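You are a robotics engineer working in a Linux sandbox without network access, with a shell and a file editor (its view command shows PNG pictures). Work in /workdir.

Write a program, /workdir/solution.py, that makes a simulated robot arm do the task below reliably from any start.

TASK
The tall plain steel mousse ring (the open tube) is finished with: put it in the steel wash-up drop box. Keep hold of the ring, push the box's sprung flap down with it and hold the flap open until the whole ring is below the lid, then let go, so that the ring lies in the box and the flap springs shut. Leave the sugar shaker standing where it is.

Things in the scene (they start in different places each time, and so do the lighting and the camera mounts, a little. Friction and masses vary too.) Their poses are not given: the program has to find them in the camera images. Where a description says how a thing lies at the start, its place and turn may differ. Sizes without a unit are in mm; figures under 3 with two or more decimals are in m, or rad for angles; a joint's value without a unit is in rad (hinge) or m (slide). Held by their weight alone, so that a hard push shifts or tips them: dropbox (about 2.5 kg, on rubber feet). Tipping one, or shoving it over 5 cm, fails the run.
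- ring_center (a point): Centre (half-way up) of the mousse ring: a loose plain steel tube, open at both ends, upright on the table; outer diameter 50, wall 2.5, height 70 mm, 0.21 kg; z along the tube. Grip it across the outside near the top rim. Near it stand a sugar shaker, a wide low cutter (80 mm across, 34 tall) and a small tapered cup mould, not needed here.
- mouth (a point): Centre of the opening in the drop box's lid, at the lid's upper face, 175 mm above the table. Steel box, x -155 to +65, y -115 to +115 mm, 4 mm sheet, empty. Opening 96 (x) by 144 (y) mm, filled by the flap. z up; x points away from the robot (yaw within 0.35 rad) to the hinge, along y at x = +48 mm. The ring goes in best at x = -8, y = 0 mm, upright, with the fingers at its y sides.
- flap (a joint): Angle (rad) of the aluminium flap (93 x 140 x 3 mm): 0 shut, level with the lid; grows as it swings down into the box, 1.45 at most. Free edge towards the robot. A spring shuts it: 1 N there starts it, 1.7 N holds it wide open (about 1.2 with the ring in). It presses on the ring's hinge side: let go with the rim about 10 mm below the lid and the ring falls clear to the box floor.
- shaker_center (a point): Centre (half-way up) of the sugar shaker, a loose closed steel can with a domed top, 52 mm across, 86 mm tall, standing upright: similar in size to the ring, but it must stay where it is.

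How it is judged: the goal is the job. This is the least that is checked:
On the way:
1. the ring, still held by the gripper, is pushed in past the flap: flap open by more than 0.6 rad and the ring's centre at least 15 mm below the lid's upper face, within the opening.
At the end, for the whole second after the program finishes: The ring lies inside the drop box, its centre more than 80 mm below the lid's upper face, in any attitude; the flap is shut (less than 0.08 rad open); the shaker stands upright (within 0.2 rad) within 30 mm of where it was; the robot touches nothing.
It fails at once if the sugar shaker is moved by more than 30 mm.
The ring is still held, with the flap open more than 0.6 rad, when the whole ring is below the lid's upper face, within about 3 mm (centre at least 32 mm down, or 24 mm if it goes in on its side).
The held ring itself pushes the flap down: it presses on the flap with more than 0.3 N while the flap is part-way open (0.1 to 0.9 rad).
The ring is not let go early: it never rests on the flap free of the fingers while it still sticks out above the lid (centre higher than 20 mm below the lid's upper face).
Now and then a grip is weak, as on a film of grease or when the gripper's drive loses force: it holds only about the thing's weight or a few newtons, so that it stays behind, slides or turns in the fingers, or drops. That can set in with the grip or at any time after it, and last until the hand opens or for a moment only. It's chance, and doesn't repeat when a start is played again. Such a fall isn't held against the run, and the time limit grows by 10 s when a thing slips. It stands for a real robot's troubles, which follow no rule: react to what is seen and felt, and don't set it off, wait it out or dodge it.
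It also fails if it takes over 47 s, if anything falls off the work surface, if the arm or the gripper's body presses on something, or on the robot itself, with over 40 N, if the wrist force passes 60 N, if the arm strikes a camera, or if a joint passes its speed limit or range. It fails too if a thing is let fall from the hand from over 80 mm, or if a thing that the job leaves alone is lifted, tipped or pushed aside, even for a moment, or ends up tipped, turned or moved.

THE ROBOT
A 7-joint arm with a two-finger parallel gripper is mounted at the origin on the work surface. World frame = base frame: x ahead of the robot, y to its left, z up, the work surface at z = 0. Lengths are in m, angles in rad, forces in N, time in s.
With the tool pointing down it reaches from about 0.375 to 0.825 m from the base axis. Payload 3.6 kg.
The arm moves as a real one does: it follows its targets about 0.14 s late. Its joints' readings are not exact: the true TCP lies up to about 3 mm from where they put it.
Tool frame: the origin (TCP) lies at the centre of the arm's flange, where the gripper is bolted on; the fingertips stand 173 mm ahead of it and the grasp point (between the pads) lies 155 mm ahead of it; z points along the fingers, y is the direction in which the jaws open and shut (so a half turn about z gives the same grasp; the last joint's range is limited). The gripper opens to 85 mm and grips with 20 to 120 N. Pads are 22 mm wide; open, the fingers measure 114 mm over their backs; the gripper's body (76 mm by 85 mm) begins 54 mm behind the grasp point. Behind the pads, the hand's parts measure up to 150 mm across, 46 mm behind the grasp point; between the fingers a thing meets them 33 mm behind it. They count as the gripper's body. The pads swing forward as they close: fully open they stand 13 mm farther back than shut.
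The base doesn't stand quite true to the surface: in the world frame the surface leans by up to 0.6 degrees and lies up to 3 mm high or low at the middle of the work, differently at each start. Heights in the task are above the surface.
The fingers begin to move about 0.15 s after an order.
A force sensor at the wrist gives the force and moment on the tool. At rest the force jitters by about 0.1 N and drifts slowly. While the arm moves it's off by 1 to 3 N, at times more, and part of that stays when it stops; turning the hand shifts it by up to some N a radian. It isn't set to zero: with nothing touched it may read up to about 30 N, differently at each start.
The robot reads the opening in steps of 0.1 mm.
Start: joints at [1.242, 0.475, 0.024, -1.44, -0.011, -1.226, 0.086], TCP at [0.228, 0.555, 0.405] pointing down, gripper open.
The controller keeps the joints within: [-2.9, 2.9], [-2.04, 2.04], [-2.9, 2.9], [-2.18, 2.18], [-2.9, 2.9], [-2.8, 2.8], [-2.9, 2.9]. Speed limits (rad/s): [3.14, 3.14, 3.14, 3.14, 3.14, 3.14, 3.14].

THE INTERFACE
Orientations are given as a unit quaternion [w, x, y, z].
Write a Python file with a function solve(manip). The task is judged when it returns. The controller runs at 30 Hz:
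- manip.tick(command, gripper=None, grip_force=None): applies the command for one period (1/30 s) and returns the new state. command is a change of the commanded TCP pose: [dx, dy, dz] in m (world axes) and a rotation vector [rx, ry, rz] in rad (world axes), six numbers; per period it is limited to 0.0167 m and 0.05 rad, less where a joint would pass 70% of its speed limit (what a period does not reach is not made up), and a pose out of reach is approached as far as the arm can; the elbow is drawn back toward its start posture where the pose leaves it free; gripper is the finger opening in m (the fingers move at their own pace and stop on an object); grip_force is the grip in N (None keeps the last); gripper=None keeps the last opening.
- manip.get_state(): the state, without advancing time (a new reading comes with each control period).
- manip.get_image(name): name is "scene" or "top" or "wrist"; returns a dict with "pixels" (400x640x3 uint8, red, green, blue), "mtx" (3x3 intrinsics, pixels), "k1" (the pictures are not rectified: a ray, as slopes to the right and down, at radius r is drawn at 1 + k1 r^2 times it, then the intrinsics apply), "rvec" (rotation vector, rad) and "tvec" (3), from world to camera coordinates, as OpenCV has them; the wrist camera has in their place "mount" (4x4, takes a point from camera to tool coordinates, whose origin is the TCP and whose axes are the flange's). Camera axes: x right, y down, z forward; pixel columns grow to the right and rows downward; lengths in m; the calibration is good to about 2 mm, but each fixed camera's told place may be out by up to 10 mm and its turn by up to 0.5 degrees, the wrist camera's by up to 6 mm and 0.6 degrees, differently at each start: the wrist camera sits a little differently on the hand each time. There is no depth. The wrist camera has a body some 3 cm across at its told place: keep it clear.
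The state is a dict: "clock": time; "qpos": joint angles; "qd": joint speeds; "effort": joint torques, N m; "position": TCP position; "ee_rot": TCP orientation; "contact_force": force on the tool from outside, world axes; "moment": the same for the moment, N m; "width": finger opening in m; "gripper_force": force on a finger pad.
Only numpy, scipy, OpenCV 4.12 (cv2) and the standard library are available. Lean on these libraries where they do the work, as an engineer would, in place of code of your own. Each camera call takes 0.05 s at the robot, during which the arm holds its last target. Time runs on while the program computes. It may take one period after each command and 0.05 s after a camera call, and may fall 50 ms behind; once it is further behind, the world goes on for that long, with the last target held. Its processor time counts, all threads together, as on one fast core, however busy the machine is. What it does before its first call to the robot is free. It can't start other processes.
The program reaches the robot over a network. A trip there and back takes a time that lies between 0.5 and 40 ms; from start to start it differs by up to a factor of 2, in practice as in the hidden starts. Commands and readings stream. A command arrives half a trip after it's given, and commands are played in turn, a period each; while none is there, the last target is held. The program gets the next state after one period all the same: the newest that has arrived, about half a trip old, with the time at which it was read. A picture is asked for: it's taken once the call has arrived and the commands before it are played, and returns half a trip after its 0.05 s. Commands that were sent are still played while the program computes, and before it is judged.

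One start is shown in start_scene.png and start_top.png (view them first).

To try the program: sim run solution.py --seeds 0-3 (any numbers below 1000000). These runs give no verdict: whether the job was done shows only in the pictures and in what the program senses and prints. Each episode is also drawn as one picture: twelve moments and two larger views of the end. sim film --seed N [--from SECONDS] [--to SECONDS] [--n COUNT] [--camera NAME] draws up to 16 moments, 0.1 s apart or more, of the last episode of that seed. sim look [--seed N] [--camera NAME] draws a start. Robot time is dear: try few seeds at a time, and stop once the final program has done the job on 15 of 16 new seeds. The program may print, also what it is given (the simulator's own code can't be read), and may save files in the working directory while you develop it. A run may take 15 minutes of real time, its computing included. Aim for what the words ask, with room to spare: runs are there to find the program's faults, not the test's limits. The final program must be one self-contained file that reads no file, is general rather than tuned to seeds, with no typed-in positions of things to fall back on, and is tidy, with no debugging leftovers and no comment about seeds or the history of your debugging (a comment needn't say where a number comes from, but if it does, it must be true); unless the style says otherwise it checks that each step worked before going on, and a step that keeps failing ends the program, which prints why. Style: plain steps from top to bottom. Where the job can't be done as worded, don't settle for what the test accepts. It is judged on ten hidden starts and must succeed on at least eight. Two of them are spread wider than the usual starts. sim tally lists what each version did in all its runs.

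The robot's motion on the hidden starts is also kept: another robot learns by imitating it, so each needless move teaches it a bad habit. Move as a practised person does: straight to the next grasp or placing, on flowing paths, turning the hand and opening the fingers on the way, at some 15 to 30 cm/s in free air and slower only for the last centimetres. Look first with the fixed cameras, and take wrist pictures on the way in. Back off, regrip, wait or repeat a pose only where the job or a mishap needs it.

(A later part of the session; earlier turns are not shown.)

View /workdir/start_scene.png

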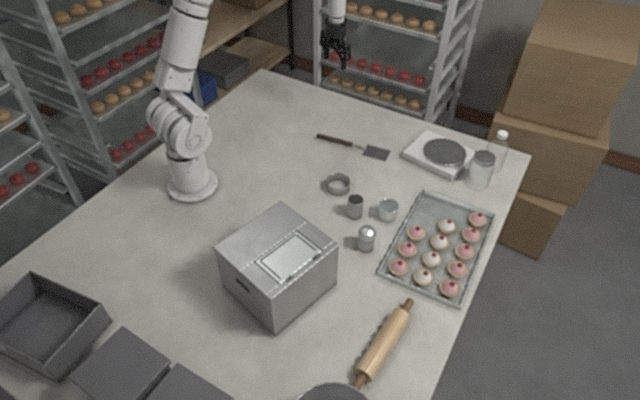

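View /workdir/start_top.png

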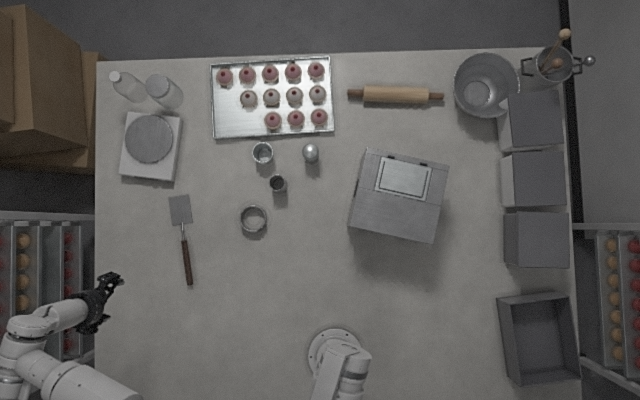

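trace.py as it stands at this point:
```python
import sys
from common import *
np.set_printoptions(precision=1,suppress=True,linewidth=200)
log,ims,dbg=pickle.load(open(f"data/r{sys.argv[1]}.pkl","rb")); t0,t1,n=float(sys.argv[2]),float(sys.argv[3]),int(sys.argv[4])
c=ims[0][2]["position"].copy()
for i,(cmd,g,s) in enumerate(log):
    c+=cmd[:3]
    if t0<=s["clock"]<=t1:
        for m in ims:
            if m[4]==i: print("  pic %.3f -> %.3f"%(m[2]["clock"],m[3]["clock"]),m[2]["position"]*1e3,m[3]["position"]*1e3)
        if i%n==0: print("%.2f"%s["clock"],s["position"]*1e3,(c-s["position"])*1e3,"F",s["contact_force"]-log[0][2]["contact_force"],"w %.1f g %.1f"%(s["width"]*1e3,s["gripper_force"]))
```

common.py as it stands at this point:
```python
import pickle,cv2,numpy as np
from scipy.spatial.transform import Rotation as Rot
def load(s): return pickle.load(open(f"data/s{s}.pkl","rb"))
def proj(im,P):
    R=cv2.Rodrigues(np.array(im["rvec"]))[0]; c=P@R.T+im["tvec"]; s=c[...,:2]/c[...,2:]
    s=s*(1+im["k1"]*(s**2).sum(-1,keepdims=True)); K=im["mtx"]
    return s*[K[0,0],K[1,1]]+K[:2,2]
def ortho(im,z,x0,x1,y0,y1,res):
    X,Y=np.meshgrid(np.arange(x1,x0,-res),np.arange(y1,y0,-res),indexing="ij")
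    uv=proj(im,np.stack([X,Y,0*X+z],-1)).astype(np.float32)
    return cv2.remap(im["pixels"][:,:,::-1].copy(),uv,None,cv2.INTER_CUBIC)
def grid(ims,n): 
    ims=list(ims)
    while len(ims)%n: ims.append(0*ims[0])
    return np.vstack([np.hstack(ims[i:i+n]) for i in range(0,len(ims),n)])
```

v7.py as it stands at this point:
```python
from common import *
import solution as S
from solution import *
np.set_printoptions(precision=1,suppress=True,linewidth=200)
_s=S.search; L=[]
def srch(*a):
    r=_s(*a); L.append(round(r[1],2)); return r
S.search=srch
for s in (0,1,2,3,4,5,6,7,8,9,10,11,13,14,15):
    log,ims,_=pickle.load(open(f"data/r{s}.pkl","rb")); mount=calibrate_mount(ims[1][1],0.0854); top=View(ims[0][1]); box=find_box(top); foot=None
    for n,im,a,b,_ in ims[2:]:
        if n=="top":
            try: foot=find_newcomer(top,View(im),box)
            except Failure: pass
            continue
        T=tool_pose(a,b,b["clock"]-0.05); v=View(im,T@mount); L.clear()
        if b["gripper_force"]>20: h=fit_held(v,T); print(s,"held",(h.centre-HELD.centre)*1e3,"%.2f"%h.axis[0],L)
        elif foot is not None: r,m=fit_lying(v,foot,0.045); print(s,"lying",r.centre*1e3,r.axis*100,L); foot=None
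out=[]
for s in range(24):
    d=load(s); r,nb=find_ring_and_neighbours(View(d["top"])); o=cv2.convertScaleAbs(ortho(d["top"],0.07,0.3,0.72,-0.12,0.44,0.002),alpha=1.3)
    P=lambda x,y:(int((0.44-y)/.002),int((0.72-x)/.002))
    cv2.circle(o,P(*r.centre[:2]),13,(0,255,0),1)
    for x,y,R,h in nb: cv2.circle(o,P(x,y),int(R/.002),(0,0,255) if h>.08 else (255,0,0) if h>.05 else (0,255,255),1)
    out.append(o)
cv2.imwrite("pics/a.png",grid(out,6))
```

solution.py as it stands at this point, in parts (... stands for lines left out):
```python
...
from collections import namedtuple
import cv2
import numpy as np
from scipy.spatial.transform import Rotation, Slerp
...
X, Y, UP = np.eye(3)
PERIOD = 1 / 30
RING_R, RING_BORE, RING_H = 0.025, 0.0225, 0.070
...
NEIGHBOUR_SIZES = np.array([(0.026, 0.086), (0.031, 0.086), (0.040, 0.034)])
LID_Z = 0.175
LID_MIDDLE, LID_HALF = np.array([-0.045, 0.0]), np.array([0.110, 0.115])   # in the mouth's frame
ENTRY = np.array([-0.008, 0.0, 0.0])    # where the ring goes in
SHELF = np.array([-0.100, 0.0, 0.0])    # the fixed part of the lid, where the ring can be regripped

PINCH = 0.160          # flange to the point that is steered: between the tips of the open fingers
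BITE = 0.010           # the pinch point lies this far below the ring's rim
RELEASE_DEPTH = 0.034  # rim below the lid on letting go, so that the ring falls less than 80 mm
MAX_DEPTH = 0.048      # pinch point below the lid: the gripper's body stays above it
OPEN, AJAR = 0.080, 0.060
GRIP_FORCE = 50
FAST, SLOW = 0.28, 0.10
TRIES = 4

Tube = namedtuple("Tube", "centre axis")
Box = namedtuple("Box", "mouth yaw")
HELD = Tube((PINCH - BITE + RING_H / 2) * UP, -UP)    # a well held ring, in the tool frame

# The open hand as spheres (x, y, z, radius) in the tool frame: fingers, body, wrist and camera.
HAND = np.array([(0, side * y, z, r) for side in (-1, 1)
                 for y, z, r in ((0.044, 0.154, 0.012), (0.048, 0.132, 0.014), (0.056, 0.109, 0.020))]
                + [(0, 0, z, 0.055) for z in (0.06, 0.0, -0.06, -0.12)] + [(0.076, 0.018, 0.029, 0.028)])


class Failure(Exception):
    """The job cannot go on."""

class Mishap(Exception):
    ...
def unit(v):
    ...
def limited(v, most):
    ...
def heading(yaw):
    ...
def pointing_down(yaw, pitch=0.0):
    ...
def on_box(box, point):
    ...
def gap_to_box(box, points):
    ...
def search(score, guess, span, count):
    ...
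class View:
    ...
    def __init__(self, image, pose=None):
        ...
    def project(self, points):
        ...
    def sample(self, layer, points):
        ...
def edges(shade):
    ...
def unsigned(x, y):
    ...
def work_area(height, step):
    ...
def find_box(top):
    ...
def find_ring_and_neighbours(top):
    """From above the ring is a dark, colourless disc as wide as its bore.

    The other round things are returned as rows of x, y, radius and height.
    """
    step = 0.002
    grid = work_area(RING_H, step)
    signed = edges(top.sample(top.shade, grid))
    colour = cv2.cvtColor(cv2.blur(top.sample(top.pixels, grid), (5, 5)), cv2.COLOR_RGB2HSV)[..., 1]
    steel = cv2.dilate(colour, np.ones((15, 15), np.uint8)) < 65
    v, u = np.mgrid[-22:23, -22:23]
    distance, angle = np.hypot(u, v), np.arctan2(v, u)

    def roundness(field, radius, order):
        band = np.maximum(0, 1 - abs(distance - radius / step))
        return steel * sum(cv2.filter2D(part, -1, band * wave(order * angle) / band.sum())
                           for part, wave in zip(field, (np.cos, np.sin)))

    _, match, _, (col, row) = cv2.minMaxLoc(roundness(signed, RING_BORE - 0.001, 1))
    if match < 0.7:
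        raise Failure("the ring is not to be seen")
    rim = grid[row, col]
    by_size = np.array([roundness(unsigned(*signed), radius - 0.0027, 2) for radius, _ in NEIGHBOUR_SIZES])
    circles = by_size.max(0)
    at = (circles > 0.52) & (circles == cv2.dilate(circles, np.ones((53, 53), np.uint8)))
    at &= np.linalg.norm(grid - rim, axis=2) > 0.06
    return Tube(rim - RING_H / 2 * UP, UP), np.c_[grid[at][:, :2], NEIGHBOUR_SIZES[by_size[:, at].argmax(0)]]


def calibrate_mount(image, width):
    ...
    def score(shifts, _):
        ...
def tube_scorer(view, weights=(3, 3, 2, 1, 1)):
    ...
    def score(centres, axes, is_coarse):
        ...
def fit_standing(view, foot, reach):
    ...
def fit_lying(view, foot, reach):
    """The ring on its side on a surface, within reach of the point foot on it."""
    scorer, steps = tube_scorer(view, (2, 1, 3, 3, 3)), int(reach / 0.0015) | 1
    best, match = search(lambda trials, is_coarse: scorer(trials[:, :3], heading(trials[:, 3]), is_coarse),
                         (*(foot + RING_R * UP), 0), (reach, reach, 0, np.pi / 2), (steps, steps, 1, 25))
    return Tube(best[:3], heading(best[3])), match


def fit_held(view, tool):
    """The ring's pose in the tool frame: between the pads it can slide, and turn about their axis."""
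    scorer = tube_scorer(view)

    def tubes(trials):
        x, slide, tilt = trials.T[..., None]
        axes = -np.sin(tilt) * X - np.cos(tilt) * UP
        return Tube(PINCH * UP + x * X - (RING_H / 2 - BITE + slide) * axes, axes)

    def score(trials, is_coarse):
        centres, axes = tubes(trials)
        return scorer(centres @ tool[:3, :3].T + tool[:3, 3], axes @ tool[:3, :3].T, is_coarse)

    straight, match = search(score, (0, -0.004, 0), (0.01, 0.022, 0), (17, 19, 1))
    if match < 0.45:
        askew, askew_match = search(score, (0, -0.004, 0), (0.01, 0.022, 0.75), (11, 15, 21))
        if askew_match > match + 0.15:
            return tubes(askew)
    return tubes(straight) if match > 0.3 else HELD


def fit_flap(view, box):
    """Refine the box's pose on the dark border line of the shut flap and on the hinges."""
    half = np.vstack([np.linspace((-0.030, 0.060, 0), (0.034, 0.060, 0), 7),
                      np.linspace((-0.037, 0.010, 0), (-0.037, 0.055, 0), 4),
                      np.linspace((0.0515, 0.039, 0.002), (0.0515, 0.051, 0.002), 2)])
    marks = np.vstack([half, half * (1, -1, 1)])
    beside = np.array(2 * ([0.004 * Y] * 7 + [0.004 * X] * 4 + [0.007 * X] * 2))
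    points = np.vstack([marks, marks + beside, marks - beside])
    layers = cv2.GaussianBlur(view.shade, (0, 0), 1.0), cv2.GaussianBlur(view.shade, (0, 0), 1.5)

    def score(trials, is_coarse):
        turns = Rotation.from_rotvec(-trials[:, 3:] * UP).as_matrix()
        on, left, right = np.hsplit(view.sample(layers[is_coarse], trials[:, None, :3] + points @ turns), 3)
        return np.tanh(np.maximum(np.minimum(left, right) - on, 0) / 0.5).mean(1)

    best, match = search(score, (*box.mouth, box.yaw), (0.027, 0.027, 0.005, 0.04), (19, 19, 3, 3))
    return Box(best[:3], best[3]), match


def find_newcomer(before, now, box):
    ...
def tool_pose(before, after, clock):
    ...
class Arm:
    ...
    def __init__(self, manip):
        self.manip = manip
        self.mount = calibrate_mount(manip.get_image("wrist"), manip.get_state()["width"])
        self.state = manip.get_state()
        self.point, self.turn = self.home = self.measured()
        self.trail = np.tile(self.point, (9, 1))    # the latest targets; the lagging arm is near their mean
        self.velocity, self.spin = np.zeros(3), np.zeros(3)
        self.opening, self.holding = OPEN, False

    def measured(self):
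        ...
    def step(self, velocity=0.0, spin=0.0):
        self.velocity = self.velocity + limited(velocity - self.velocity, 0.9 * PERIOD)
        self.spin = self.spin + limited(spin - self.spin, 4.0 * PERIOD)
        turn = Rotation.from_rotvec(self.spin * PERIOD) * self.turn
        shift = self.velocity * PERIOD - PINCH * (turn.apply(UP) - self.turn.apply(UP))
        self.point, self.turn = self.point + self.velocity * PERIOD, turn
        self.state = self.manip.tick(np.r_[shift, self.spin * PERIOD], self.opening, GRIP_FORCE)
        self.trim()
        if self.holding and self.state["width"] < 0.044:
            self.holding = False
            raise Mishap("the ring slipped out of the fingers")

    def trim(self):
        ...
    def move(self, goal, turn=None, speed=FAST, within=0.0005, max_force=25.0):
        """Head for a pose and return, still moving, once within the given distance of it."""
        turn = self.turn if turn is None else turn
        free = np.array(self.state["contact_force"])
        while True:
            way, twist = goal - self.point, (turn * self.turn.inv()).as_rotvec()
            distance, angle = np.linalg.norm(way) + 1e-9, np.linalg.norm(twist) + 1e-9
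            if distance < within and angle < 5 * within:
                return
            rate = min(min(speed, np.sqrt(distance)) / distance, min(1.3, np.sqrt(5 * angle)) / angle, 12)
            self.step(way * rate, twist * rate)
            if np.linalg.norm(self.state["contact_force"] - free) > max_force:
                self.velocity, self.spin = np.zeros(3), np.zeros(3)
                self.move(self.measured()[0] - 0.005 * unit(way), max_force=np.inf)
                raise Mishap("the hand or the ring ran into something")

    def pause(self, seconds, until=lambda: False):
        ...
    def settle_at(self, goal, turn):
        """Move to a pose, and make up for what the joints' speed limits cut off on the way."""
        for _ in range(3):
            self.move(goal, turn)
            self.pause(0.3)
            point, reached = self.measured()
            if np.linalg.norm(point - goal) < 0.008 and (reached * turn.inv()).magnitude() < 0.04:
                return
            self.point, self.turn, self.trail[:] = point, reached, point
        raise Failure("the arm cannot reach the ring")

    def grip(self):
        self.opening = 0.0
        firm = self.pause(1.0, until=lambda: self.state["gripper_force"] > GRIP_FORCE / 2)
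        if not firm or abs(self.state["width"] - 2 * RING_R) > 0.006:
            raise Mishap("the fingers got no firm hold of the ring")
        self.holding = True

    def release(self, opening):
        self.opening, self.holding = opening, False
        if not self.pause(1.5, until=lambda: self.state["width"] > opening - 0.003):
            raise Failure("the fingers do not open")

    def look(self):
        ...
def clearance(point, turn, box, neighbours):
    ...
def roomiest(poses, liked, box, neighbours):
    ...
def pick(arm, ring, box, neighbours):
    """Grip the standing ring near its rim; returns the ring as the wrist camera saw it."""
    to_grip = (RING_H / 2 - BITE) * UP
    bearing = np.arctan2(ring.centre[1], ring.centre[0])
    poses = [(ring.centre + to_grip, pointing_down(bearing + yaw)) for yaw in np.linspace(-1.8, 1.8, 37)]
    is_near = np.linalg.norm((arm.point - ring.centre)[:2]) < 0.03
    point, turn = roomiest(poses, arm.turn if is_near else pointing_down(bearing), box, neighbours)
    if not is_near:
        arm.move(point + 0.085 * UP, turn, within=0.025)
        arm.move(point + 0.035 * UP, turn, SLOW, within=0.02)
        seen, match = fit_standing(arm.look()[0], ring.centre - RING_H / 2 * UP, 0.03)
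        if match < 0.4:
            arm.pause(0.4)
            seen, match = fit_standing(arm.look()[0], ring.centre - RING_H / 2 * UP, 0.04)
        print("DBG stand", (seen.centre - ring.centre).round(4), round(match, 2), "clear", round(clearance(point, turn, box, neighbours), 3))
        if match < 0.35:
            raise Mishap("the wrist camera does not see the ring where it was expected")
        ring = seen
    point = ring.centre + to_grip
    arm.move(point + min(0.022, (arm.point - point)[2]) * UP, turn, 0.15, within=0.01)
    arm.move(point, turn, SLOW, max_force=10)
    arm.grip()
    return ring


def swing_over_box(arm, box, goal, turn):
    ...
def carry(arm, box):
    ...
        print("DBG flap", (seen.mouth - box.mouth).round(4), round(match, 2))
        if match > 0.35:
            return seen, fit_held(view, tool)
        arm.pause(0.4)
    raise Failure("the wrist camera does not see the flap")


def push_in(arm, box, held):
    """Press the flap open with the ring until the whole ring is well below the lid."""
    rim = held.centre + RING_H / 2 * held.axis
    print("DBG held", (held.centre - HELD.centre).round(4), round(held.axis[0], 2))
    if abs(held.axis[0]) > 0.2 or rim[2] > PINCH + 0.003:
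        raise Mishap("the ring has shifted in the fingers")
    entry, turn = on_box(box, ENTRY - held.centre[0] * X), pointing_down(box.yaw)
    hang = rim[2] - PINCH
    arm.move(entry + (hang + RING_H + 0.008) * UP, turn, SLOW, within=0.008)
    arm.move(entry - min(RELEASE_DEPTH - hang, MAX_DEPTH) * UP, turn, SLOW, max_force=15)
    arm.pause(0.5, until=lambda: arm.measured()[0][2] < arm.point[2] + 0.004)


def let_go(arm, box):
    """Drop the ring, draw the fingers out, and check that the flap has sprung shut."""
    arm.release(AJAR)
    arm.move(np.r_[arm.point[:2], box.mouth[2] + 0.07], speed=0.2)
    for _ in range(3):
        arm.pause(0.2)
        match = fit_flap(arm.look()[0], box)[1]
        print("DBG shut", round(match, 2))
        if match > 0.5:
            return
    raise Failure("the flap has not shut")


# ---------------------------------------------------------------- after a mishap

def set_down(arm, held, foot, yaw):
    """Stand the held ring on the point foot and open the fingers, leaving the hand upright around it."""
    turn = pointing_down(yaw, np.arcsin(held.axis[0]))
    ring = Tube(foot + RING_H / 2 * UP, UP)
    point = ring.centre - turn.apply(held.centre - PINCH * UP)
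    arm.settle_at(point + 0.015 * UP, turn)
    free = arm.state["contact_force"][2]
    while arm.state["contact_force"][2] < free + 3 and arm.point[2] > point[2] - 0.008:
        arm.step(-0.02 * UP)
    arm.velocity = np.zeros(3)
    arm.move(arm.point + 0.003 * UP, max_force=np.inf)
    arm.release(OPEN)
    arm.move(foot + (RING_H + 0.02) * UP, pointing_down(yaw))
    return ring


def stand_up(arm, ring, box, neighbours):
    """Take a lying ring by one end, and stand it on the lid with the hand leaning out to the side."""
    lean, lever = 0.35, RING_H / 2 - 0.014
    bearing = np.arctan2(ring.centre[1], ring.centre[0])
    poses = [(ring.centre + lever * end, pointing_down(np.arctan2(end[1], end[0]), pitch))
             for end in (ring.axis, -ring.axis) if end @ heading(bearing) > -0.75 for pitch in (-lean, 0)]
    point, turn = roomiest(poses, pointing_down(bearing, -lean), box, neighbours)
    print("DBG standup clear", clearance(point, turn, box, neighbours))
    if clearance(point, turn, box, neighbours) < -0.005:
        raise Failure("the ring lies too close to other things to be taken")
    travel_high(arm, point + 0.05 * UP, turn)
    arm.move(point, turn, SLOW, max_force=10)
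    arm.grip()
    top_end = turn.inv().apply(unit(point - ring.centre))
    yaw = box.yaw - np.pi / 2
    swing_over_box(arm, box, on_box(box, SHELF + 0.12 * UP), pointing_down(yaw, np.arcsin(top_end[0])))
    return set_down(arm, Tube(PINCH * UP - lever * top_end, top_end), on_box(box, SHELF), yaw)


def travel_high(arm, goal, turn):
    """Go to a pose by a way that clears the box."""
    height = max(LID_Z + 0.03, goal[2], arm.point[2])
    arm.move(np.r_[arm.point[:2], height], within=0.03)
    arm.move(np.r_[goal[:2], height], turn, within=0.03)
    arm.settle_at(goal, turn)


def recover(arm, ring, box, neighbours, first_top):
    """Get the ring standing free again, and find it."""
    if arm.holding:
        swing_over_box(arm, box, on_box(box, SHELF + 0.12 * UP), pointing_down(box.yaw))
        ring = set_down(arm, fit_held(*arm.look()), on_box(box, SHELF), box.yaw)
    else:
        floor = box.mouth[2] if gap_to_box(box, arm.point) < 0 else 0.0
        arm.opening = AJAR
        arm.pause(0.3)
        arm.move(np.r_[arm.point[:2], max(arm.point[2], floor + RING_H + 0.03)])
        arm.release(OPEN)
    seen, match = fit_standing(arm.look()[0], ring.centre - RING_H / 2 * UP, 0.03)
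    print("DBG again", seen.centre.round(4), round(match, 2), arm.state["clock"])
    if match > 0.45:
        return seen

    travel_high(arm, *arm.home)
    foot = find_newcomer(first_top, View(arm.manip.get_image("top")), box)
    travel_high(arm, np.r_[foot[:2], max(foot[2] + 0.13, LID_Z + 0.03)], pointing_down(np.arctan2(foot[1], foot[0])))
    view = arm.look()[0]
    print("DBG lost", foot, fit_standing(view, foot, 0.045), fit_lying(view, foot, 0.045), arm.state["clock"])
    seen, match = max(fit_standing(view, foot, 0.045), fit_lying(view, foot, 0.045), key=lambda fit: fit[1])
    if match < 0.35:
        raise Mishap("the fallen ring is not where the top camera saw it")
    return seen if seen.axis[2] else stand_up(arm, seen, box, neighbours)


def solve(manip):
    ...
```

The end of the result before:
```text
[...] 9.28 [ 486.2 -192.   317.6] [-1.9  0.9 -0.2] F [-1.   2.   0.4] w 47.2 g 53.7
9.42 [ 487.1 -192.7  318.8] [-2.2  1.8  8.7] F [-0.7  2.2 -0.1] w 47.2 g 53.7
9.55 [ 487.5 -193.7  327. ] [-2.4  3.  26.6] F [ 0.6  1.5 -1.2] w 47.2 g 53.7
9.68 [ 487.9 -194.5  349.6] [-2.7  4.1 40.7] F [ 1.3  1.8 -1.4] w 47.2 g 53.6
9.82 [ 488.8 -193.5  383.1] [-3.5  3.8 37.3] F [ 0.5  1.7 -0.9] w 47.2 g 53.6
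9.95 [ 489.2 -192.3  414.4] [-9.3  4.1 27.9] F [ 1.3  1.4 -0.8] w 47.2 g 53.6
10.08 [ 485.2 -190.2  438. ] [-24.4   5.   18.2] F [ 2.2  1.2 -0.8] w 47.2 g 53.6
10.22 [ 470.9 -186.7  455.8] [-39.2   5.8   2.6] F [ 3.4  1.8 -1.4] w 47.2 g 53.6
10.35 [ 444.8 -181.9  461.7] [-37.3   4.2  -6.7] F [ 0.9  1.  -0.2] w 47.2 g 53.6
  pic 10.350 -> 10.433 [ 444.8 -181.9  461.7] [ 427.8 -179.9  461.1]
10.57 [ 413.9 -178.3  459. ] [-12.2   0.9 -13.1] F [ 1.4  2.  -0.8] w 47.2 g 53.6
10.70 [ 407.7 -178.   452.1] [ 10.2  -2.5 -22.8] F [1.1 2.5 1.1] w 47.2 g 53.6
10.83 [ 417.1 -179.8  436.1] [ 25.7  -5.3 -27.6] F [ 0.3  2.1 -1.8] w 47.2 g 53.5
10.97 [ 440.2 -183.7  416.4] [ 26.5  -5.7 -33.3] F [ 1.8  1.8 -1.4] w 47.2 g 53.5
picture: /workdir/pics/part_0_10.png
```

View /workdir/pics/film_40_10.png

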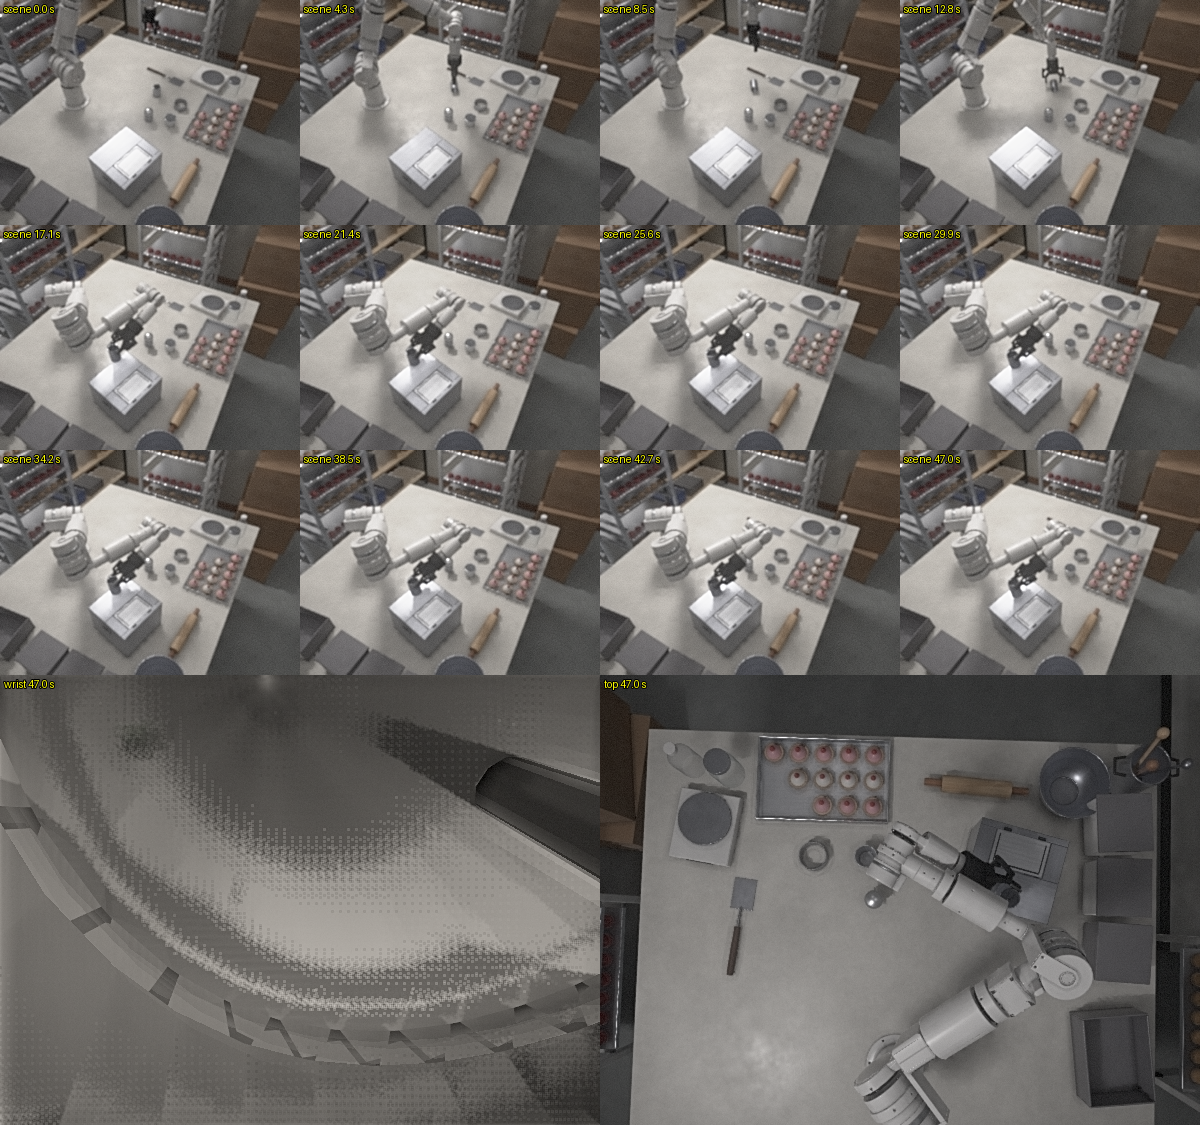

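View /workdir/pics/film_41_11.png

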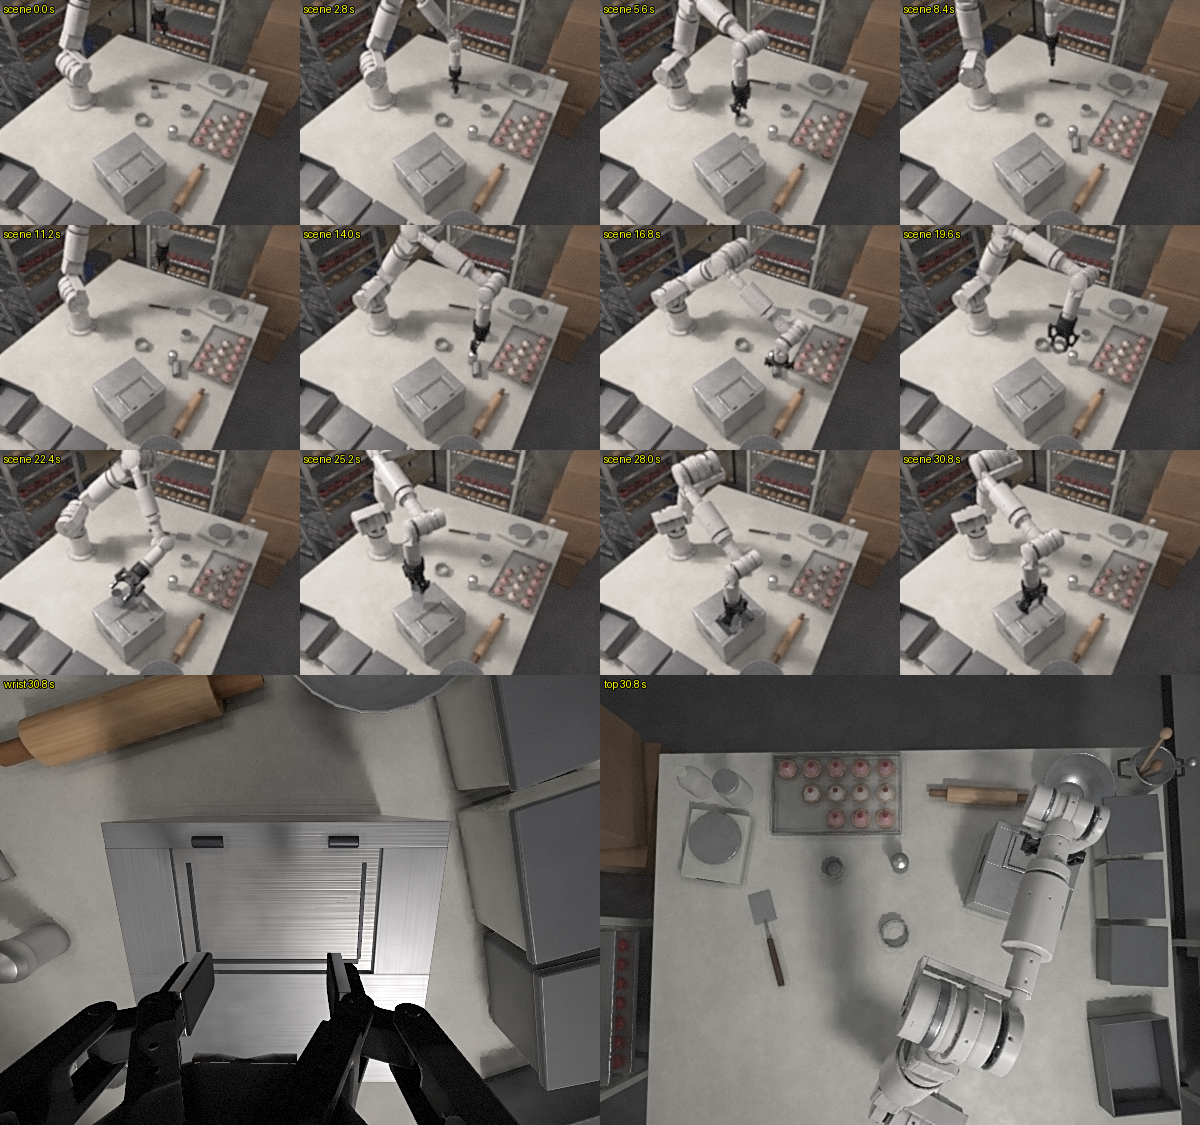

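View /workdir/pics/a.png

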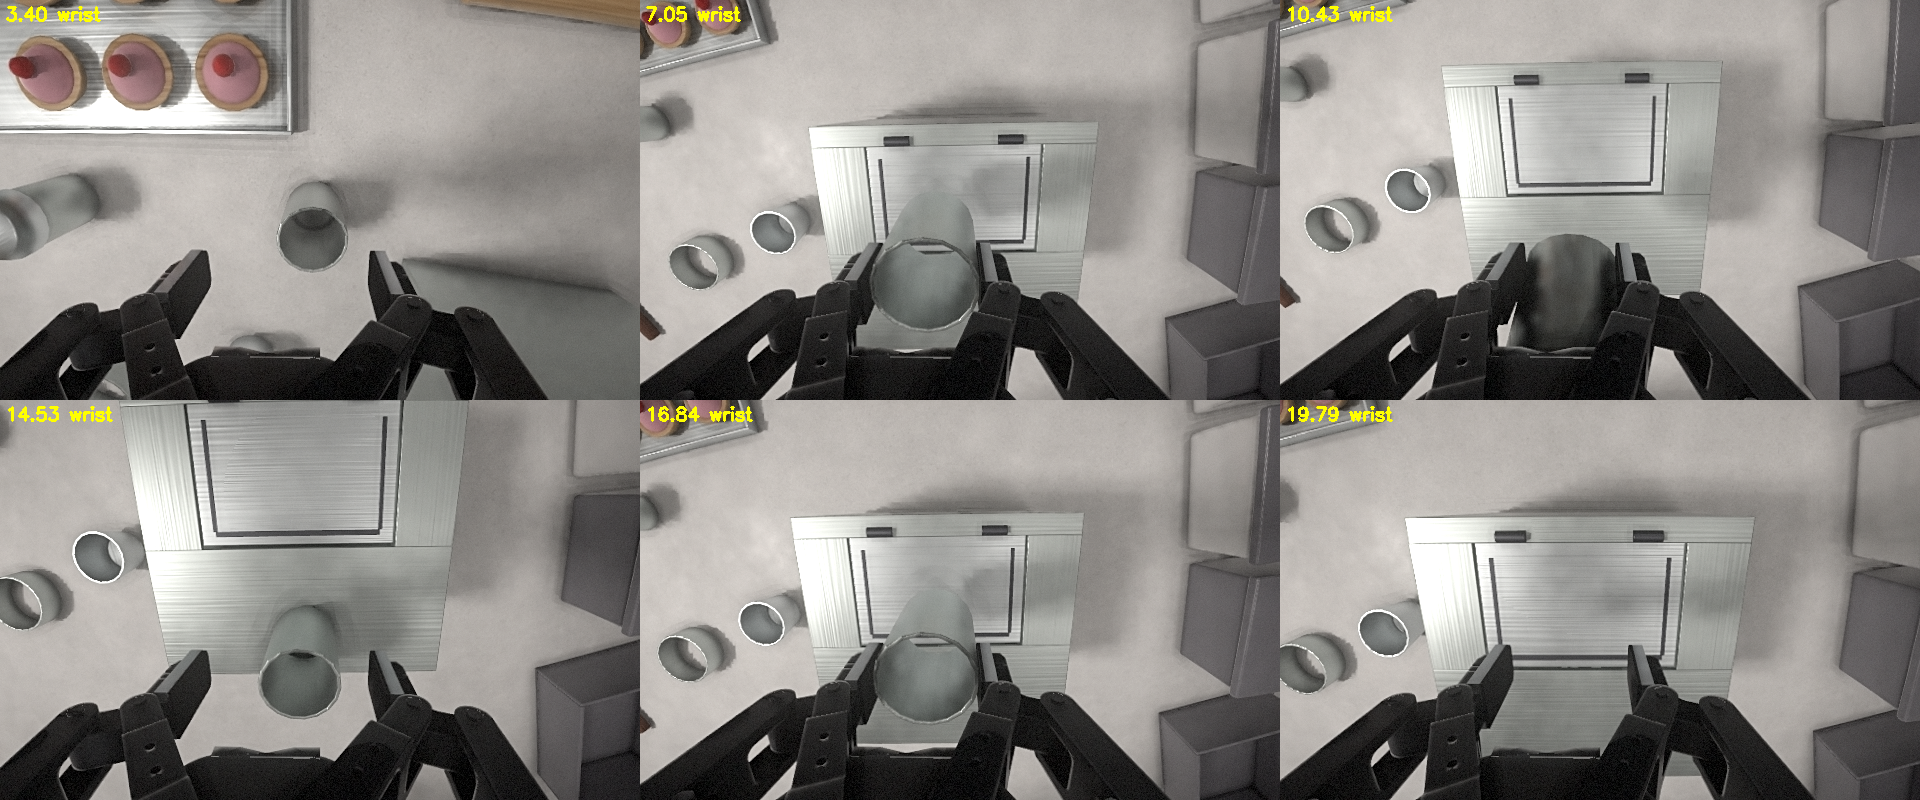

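```bash
cd /workdir; python3 - <<'E'
s=open("solution.py").read()
def between(a,b,new):
    global s
    i=s.index(a); j=s.index(b,i); s=s[:i]+new+s[j:]
def rep(a,b):
    global s
    assert a in s,a; s=s.replace(a,b)
rep("np.ones((15, 15), np.uint8)) < 65","np.ones((15, 15), np.uint8)) < np.median(colour) + 28")
between("RELEASE_DEPTH =","OPEN, AJAR","PUSH_DEPTH = 0.044     # pinch point below the lid on letting go, so that the ring falls less than 80 mm\n")
rep("GRIP_FORCE = 50\n","GRIP_FORCE, WEAK_GRIP = 50, 20\n")
rep("TRIES = 4","TRIES = 5")
rep("self.opening, self.holding = OPEN, False","self.opening, self.holding, self.minds_grip = OPEN, False, False")
rep('''            self.holding = False
            raise Mishap("the ring slipped out of the fingers")
''','''            self.holding = self.minds_grip = False
            raise Mishap("the ring slipped out of the fingers")
        if self.minds_grip and self.state["gripper_force"] < WEAK_GRIP:
            self.minds_grip = False
            raise Mishap("the grip has gone weak")
''')
rep('''> GRIP_FORCE / 2)''','''> 0.7 * GRIP_FORCE)''')
rep("        self.holding = True","        self.holding = self.minds_grip = True")
rep("self.opening, self.holding = opening, False","self.opening, self.holding, self.minds_grip = opening, False, False")
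rep('''        while True:
            way''','''        for _ in range(round(7 / PERIOD)):
            way''')
rep('''                self.move(self.measured()[0] - 0.005 * unit(way), max_force=np.inf)
                raise Mishap("the hand or the ring ran into something")
''','''                self.move(self.measured()[0] - 0.008 * unit(way), within=0.003, max_force=np.inf)
                raise Mishap("the hand or the ring ran into something")
        raise Failure("the arm does not reach its goal")
''')
rep('"the arm cannot reach the ring"','"the arm does not reach its goal"')
rep("np.linspace(-1.8, 1.8, 37)","np.linspace(-1.6, 1.6, 33)")
between("def push_in","def let_go",'''def push_in(arm, box, held):
    """Press the flap open with the ring, and check that the whole ring is then below the lid."""
    print("DBG held", (held.centre - HELD.centre).round(4), round(held.axis[0], 2))
    if abs(held.axis[0]) > 0.2 or abs(held.centre[2] - HELD.centre[2]) > 0.014:
        raise Mishap("the ring has shifted in the fingers")
    entry, turn = on_box(box, ENTRY - held.centre[0] * X), pointing_down(box.yaw)
    arm.move(entry + (RING_H - BITE + 0.008) * UP, turn, SLOW, within=0.008)
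    arm.minds_grip = False      # from here the flap bears the ring, and its pose tells whether the grip held
    arm.move(entry - PUSH_DEPTH * UP, turn, SLOW, max_force=15)
    view, tool = arm.look()
    held = fit_held(view, tool)
    highest = arm.point[2] + PINCH - held.centre[2] + abs(held.axis) @ (RING_R, 0, RING_H / 2)
    print("DBG bottom", round(highest - box.mouth[2], 4), round(held.axis[0], 2))
    if highest > box.mouth[2] - 0.008:
        raise Mishap("the ring has stayed behind and is not well below the lid")


''')
between("def set_down","def stand_up",'''def set_down(arm, held, foot, yaw):
    """Stand the held ring on the point foot, let go, and draw the hand up above it."""
    turn = pointing_down(yaw, np.arcsin(np.clip(held.axis[0], -1, 1)))
    ring = Tube(foot + RING_H / 2 * UP, UP)
    point = ring.centre - turn.apply(held.centre - PINCH * UP)
    if (turn * arm.turn.inv()).magnitude() > 0.1:
        arm.settle_at(point + 0.04 * UP, turn)
    arm.move(point + 0.015 * UP, turn, 0.15, max_force=10)
    arm.pause(0.2)
    free = arm.state["contact_force"][2]
    while arm.state["contact_force"][2] < free + 1.5 and arm.point[2] > point[2] - 0.008:
        arm.step(-0.02 * UP)
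    arm.move(arm.point + 0.003 * UP, within=0.001, max_force=np.inf)
    arm.release(OPEN)
    arm.move(foot + (RING_H + 0.02) * UP, pointing_down(yaw))
    return ring


''')
rep("end @ heading(bearing) > -0.75","end @ heading(bearing / 2) > -0.1")
between("    yaw = box.yaw - np.pi / 2","def travel_high",'''    held = Tube(PINCH * UP - lever * top_end, top_end)
    swing_over_box(arm, box, on_box(box, SHELF + 0.12 * UP), pointing_down(box.yaw))
    return set_down(arm, held, on_box(box, SHELF), box.yaw - np.pi / 2)


''')
between("    if arm.holding:\n","        ring = set_down(arm, fit_held",'''    arm.minds_grip = False
    if arm.holding and np.linalg.norm((arm.point - ring.centre)[:2]) < 0.03:
        ahead = arm.turn.apply(X)
        ring = set_down(arm, HELD, ring.centre - RING_H / 2 * UP, np.arctan2(ahead[1], ahead[0]))
    elif arm.holding:
        swing_over_box(arm, box, on_box(box, SHELF + 0.12 * UP), pointing_down(box.yaw))
''')
rep("    if match < 0.45:\n        askew,","    print('DBG straight', round(match, 2))\n    if match < 0.45:\n        askew,")
open("solution.py","w").write(s)
E
sed -i 's/for s in (0,1,2,3,4,5,6,7,8,9,10,11,13,14,15)/for s in (11,13,15)/; /^out=/,$d' v7.py; python3 v7.py; python3 trace.py 15 7 9 5
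```

```text
11 lying [657.9 -24.7  25. ] [ 34.5 -93.9   0. ] [0.43]
DBG straight 0.55
11 held [2.  0.  6.2] -0.00 [0.55]
DBG straight 0.5
13 held [-0.1  0.  -4.5] -0.00 [0.5]
DBG straight 0.23
13 held [ -1.1   0.  -24.9] -0.70 [0.23, 0.45]
DBG straight 0.47
13 held [-0.2  0.   0.6] -0.00 [0.47]
DBG straight 0.34
15 held [ 2.4  0.  -5.8] -0.00 [0.34, 0.47]
7.01 [ 522.5 -308.1  420.3] [ -3.7  -4.3 -20.6] F [ 0.2 -1.8 -0.5] w 48.2 g 52.6
7.17 [ 521.4 -309.4  404.2] [ -4.3  -5.  -20.7] F [ 0.9 -2.4 -1.6] w 48.2 g 52.6
7.34 [ 518.4 -313.8  388. ] [ -1.5  -0.9 -21.1] F [ 0.8 -1.8 -1.1] w 49.5 g 3.1
7.51 [ 517.5 -315.1  371.8] [ -1.    0.1 -21.7] F [-0.1 -0.5  3.2] w 49.5 g 2.6
7.67 [ 516.8 -315.5  355. ] [ -0.6   0.3 -21.5] F [-3.9 -1.1  4.2] w 49.5 g 3.8
7.84 [ 516.1 -316.2  337.8] [ -0.    0.9 -21. ] F [-3.4 -0.1  3.9] w 49.5 g 4.2
8.01 [ 516.4 -316.2  321.2] [ -0.5   0.9 -21. ] F [-2.3 -0.6  1.4] w 49.5 g 2.1
8.18 [ 517.2 -315.8  304.6] [ -1.4   0.6 -21.1] F [ 0.6 -1.6  1.6] w 49.5 g 0.0
8.34 [ 517.8 -314.8  288.7] [ -2.5  -0.3 -13.5] F [ 0.4 -1.7  2.7] w 49.5 g 1.0
8.51 [ 516.3 -314.9  280.1] [-1.3 -0.2 -5.4] F [ 0.9 -1.7  3.2] w 49.5 g 0.9
8.68 [ 515.7 -315.6  278.6] [-0.6  0.4 -3.9] F [-1.2 -2.5  1.3] w 54.1 g 0.9
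8.84 [ 514.7 -317.2  277.9] [0.4 2.1 6.8] F [-0.3 -0.9  2. ] w 59.9 g 0.9
```

```bash
cd /workdir; python3 - <<'E'
s=open("solution.py").read()
def rep(a,b):
    global s
    assert a in s,a; s=s.replace(a,b)
rep("x, slide, tilt = trials","x, y, slide, tilt = trials")
rep("PINCH * UP + x * X - (","PINCH * UP + x * X + y * Y - (")
rep("(0, -0.004, 0), (0.01, 0.022, 0), (17, 19, 1))","(0, 0, -0.004, 0), (0.009, 0.0015, 0.022, 0), (15, 3, 17, 1))")
rep("(0, -0.004, 0), (0.01, 0.022, 0.75), (11, 15, 21))","(0, 0, -0.004, 0), (0.01, 0, 0.022, 0.75), (11, 1, 15, 21))")
open("solution.py","w").write(s)
E
cat > v7.py <<'E'
import sys
from common import *
import solution as S
from solution import *
np.set_printoptions(precision=1,suppress=True,linewidth=200)
_s=S.search; L=[]; S.print=lambda *a:0
def srch(f,g,sp,c):
    r=_s(f,g,sp,c); L.append(round(r[1],2))
    if c==(15,3,17,1): q=_s(f,g,(0.01, 0, 0.022, 0.75), (11, 1, 15, 21)); L.append("askew %.2f@%.2f"%(q[1],q[0][3]))
    return r
S.search=srch; out=[]
for s in sys.argv[1:]:
    log,ims,_=pickle.load(open(f"data/r{s}.pkl","rb")); mount=calibrate_mount(ims[1][1],0.0854)
    for n,im,a,b,_ in ims[2:]:
        if n=="top" or abs(b["width"]-.048)>.002: continue
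        T=tool_pose(a,b,b["clock"]-0.05); v=View(im,T@mount); L.clear()
        h=fit_held(v,T); print(s,"held",(h.centre-HELD.centre)*1e3,"%.2f"%h.axis[0],L[:2])
        p=cv2.resize(im["pixels"][170:370,190:390,::-1],None,fx=1.6,fy=1.6); t=np.linspace(0,6.28,24)[:,None]
        for e in(-1,1):
            for x,y in zip(*View(im,mount).project(h.centre+e*.035*h.axis+.025*(np.cos(t)*Y+np.sin(t)*np.cross(Y,h.axis)))): cv2.circle(p,(int((x-189.5)*1.6),int((y-169.5)*1.6)),1,(0,0,255),-1)
        cv2.putText(p,s,(5,20),0,.6,(0,255,255),2); out.append(p)
cv2.imwrite("pics/a.png",grid(out[-18:],6))
E
python3 v7.py 0 1 2 3 4 5 6 7 8 9 11 13 15
```

View /workdir/pics/a.png

```text
0 held [-2.3 -0.5  3.4] -0.00 [0.64, 'askew 0.62@0.01']
0 held [-2.8 -0.6  4.1] -0.00 [0.71, 'askew 0.68@0.00']
0 held [-2.5 -0.3  3.9] -0.00 [0.58, 'askew 0.57@0.00']
0 held [-2.7 -0.7  3.9] -0.00 [0.54, 'askew 0.51@0.00']
0 held [-2.7 -0.7  3.7] -0.00 [0.57, 'askew 0.54@0.00']
0 held [-2.7 -0.7  4.1] -0.00 [0.61, 'askew 0.57@-0.01']
1 held [-4.8 -0.9  9.4] -0.00 [0.61, 'askew 0.60@-0.01']
1 held [-5.9 -1.  11.1] -0.00 [0.68, 'askew 0.66@-0.01']
1 held [-4.8 -0.6  8. ] -0.00 [0.63, 'askew 0.66@-0.02']
1 held [-4.7 -0.5  8. ] -0.00 [0.6, 'askew 0.63@-0.02']
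1 held [-4.7 -0.5  8. ] -0.00 [0.58, 'askew 0.59@-0.01']
1 held [-0.7  0.   4.1] -0.00 [0.52, 'askew 0.62@0.05']
2 held [-2.7 -0.2  2.5] -0.00 [0.53, 'askew 0.53@0.00']
3 held [-1.7 -0.3  5.8] -0.00 [0.55, 'askew 0.52@-0.66']
4 held [-5.4 -0.7 -0.2] -0.00 [0.56, 'askew 0.54@-0.01']
5 held [-2.2 -0.3  1.7] -0.00 [0.58, 'askew 0.57@-0.68']
6 held [-4.1 -0.6  1.7] -0.00 [0.64, 'askew 0.61@-0.01']
7 held [ 1.1 -0.8  2. ] -0.00 [0.5, 'askew 0.49@-0.67']
8 held [-4.7  0.   3.4] -0.00 [0.56, 'askew 0.53@-0.68']
9 held [-4.4 -0.2  0.1] -0.00 [0.58, 'askew 0.59@-0.01']
11 held [2.  0.  6.3] -0.00 [0.55, 'askew 0.57@0.01']
13 held [-0.3 -0.3 -4.2] -0.00 [0.52, 'askew 0.52@-0.71']
13 held [ -1.1   0.  -24.9] -0.70 [0.25, 'askew 0.45@0.78']
13 held [-0.5 -0.3  0.8] -0.00 [0.48, 'askew 0.55@-0.45']
15 held [ 0.8 -1.  -3.7] -0.00 [0.38, 'askew 0.47@-0.53']
```

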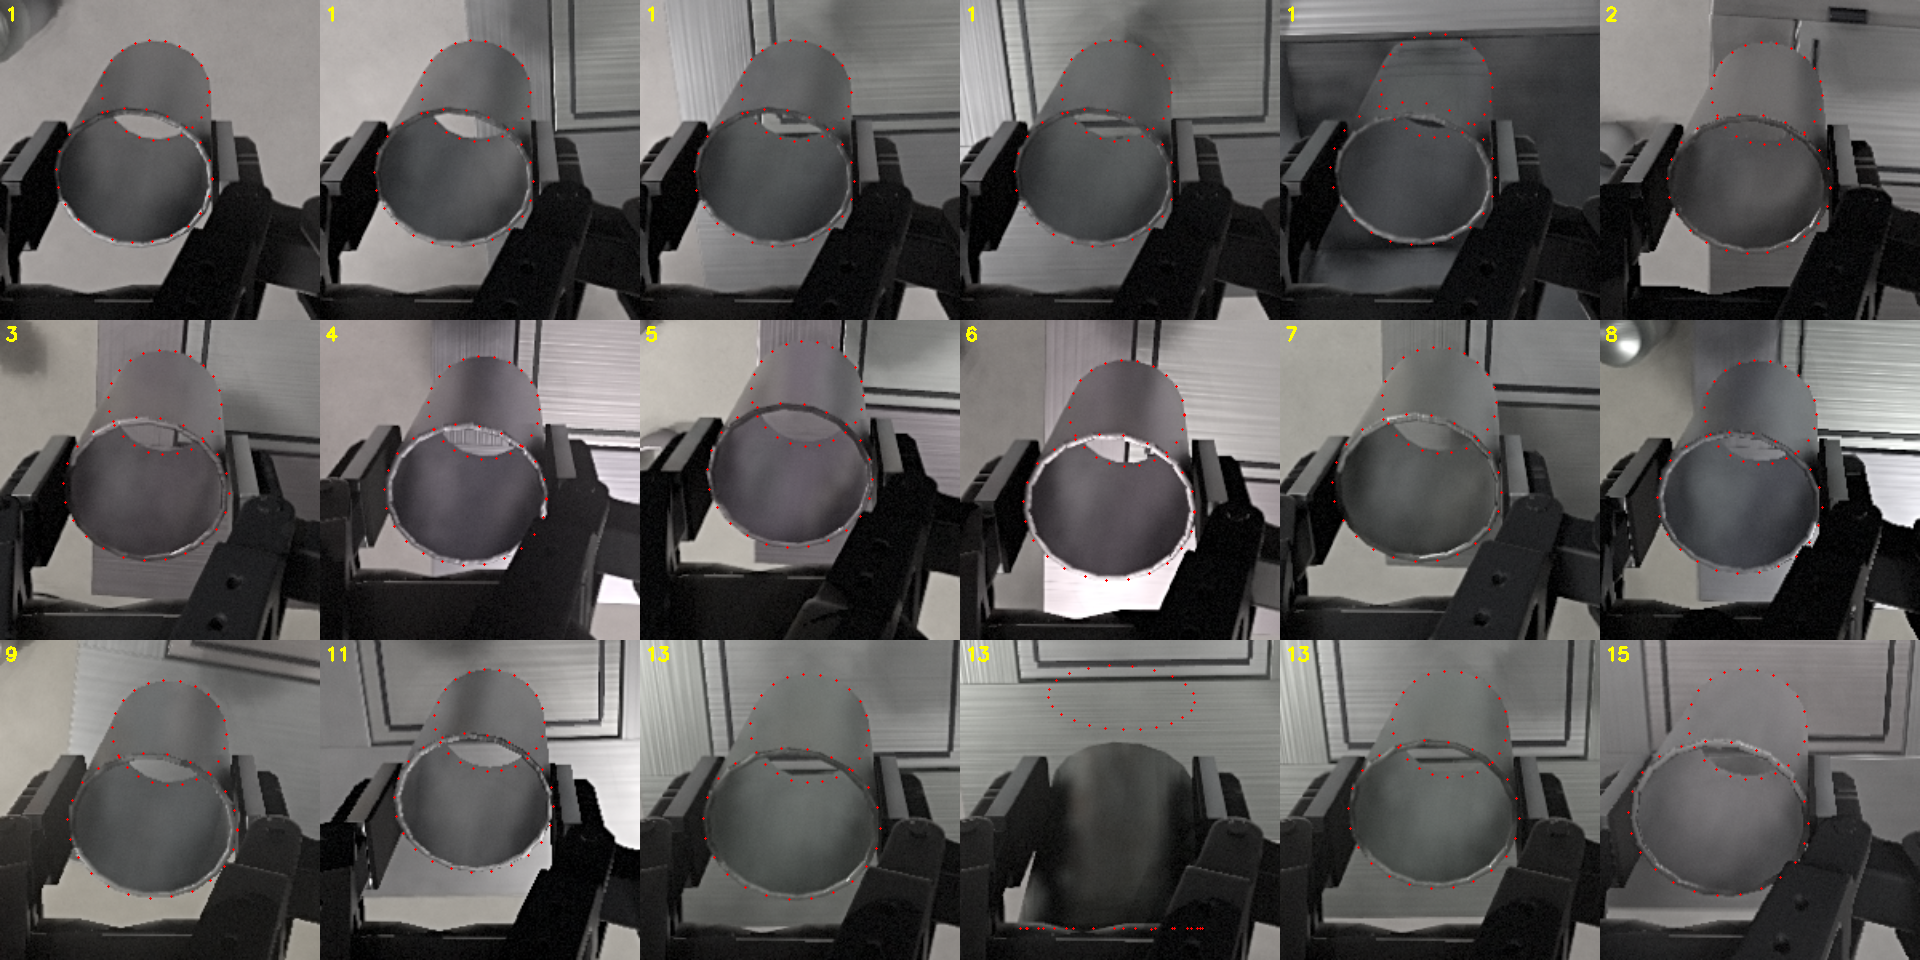

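```bash
cd /workdir; python3 - <<'E'
s=open("solution.py").read()
def between(a,b,new):
    global s
    i=s.index(a); j=s.index(b,i); s=s[:i]+new+s[j:]
def rep(a,b):
    global s
    assert a in s,a; s=s.replace(a,b)
between("def fit_held","def fit_flap",'''def fit_held(view, tool):
    """The ring in the tool frame, or None if its rim is not that of a ring held about straight."""
    scorer = tube_scorer(view, (4, 4, 1, 0, 0))

    def score(centres, is_coarse):
        return scorer(centres @ tool[:3, :3].T + tool[:3, 3], tool[:3, 2], is_coarse)

    centre, match = search(score, HELD.centre - 0.004 * UP, (0.01, 0.0015, 0.022), (15, 3, 17))
    print("DBG held", (centre - HELD.centre).round(4), round(match, 2))
    return Tube(centre, HELD.axis) if match > 0.36 else None


''')
rep('''in the tool frame

# The open''','''in the tool frame
TIPPED = Tube((PINCH + 0.015) * UP, -np.sin(0.4) * X - np.cos(0.4) * UP)   # a loose one, as the flap tips it

# The open''')
between('    print("DBG held", (held','        raise Mishap("the ring has shifted','''    if held is None or abs(held.centre[2] - HELD.centre[2]) > 0.015:
''')
between("    view, tool = arm.look()\n    held = fit_held","def let_go",'''    held = fit_held(*arm.look())
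    if held is None or held.centre[2] < HELD.centre[2] - 0.02:
        raise Mishap("the flap has pushed the ring out of place in the fingers")


''')
rep("set_down(arm, fit_held(*arm.look()),","set_down(arm, fit_held(*arm.look()) or TIPPED,")
rep("point + 0.04 * UP, turn)\n    arm.move(point + 0.015 * UP","point + 0.04 * UP, turn)\n    arm.move(point + 0.02 * UP")
rep("point[2] - 0.008:\n        arm.step(-0.02 * UP)","point[2] - 0.035:\n        arm.step(-0.02 * UP)")
open("solution.py","w").write(s)
E
cat > v7.py <<'E'
import sys
from common import *
from solution import *
for s in sys.argv[1:]:
    log,ims,_=pickle.load(open(f"data/r{s}.pkl","rb")); mount=calibrate_mount(ims[1][1],0.0854)
    for n,im,a,b,_ in ims[2:]:
        if n=="top" or b["width"]>.07: continue
        T=tool_pose(a,b,b["clock"]-0.05); print(s,round(b["width"],3),end=" "); fit_held(View(im,T@mount),T)
E
python3 v7.py 0 1 2 3 4 5 6 7 8 9 11 13 15 | paste - -
```

```text
0 0.048 DBG held [-0.0026 -0.0004  0.0037] 0.7	0 0.048 DBG held [-0.0027 -0.0003  0.0039] 0.73
0 0.048 DBG held [-0.0024 -0.0002  0.0037] 0.64	0 0.048 DBG held [-0.0024 -0.0003  0.0041] 0.59
0 0.048 DBG held [-0.0023 -0.0003  0.0036] 0.59	0 0.048 DBG held [-0.0029 -0.0007  0.0043] 0.62
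0 0.062 DBG held [ 0.0041 -0.0012 -0.0236] 0.34	0 0.062 DBG held [-0.0071  0.0017 -0.0124] 0.31
1 0.047 DBG held [-0.0048 -0.001   0.0096] 0.62	1 0.047 DBG held [-0.0057 -0.0009  0.011 ] 0.62
1 0.047 DBG held [-0.0039 -0.0006  0.0068] 0.58	1 0.047 DBG held [-0.0041 -0.0004  0.0072] 0.57
1 0.047 DBG held [-0.0046 -0.0004  0.0077] 0.55	1 0.047 DBG held [-0.0062 -0.0008  0.0099] 0.61
1 0.062 DBG held [-0.0033 -0.0002 -0.016 ] 0.33	1 0.062 DBG held [-0.0054 -0.0008 -0.0141] 0.31
2 0.048 DBG held [-0.0025 -0.0001  0.0024] 0.52	2 0.06 DBG held [ 0.0037  0.0018 -0.0231] 0.32
3 0.048 DBG held [-0.0015 -0.0005  0.0056] 0.58	3 0.06 DBG held [-0.0006  0.0003 -0.0177] 0.34
4 0.049 DBG held [-0.0054 -0.0007 -0.0002] 0.58	4 0.06 DBG held [-0.0127 -0.0029 -0.0042] 0.28
5 0.049 DBG held [-0.0022 -0.0003  0.0017] 0.64	5 0.06 DBG held [-0.0118  0.0027 -0.0007] 0.3
6 0.049 DBG held [-0.0039 -0.0004  0.0015] 0.63	6 0.06 DBG held [-0.0016  0.0015 -0.0174] 0.31
7 0.048 DBG held [ 0.0016 -0.0008  0.0015] 0.56	7 0.06 DBG held [-0.0055  0.0002 -0.0112] 0.32
8 0.048 DBG held [-0.0046  0.0001  0.0034] 0.57	8 0.06 DBG held [-0.0079 -0.0008 -0.0107] 0.34
9 0.048 DBG held [-0.0044 -0.0004  0.0001] 0.57	9 0.06 DBG held [-0.0102 -0.0002 -0.0098] 0.3
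11 0.049 DBG held [0.0021 0.0003 0.006 ] 0.59	11 0.06 DBG held [-0.0032  0.0008 -0.0153] 0.36
13 0.048 DBG held [-0.0006 -0.0003 -0.0038] 0.53	13 0.047 DBG held [ 0.0098 -0.0005 -0.0167] 0.28
13 0.048 DBG held [-0.0009 -0.0001  0.0013] 0.52	13 0.06 DBG held [-0.0002  0.0025 -0.019 ] 0.35
15 0.048 DBG held [ 0.001  -0.0023 -0.0028] 0.44	15 0.06 DBG held [-0.0025  0.0007 -0.0145] 0.3
```

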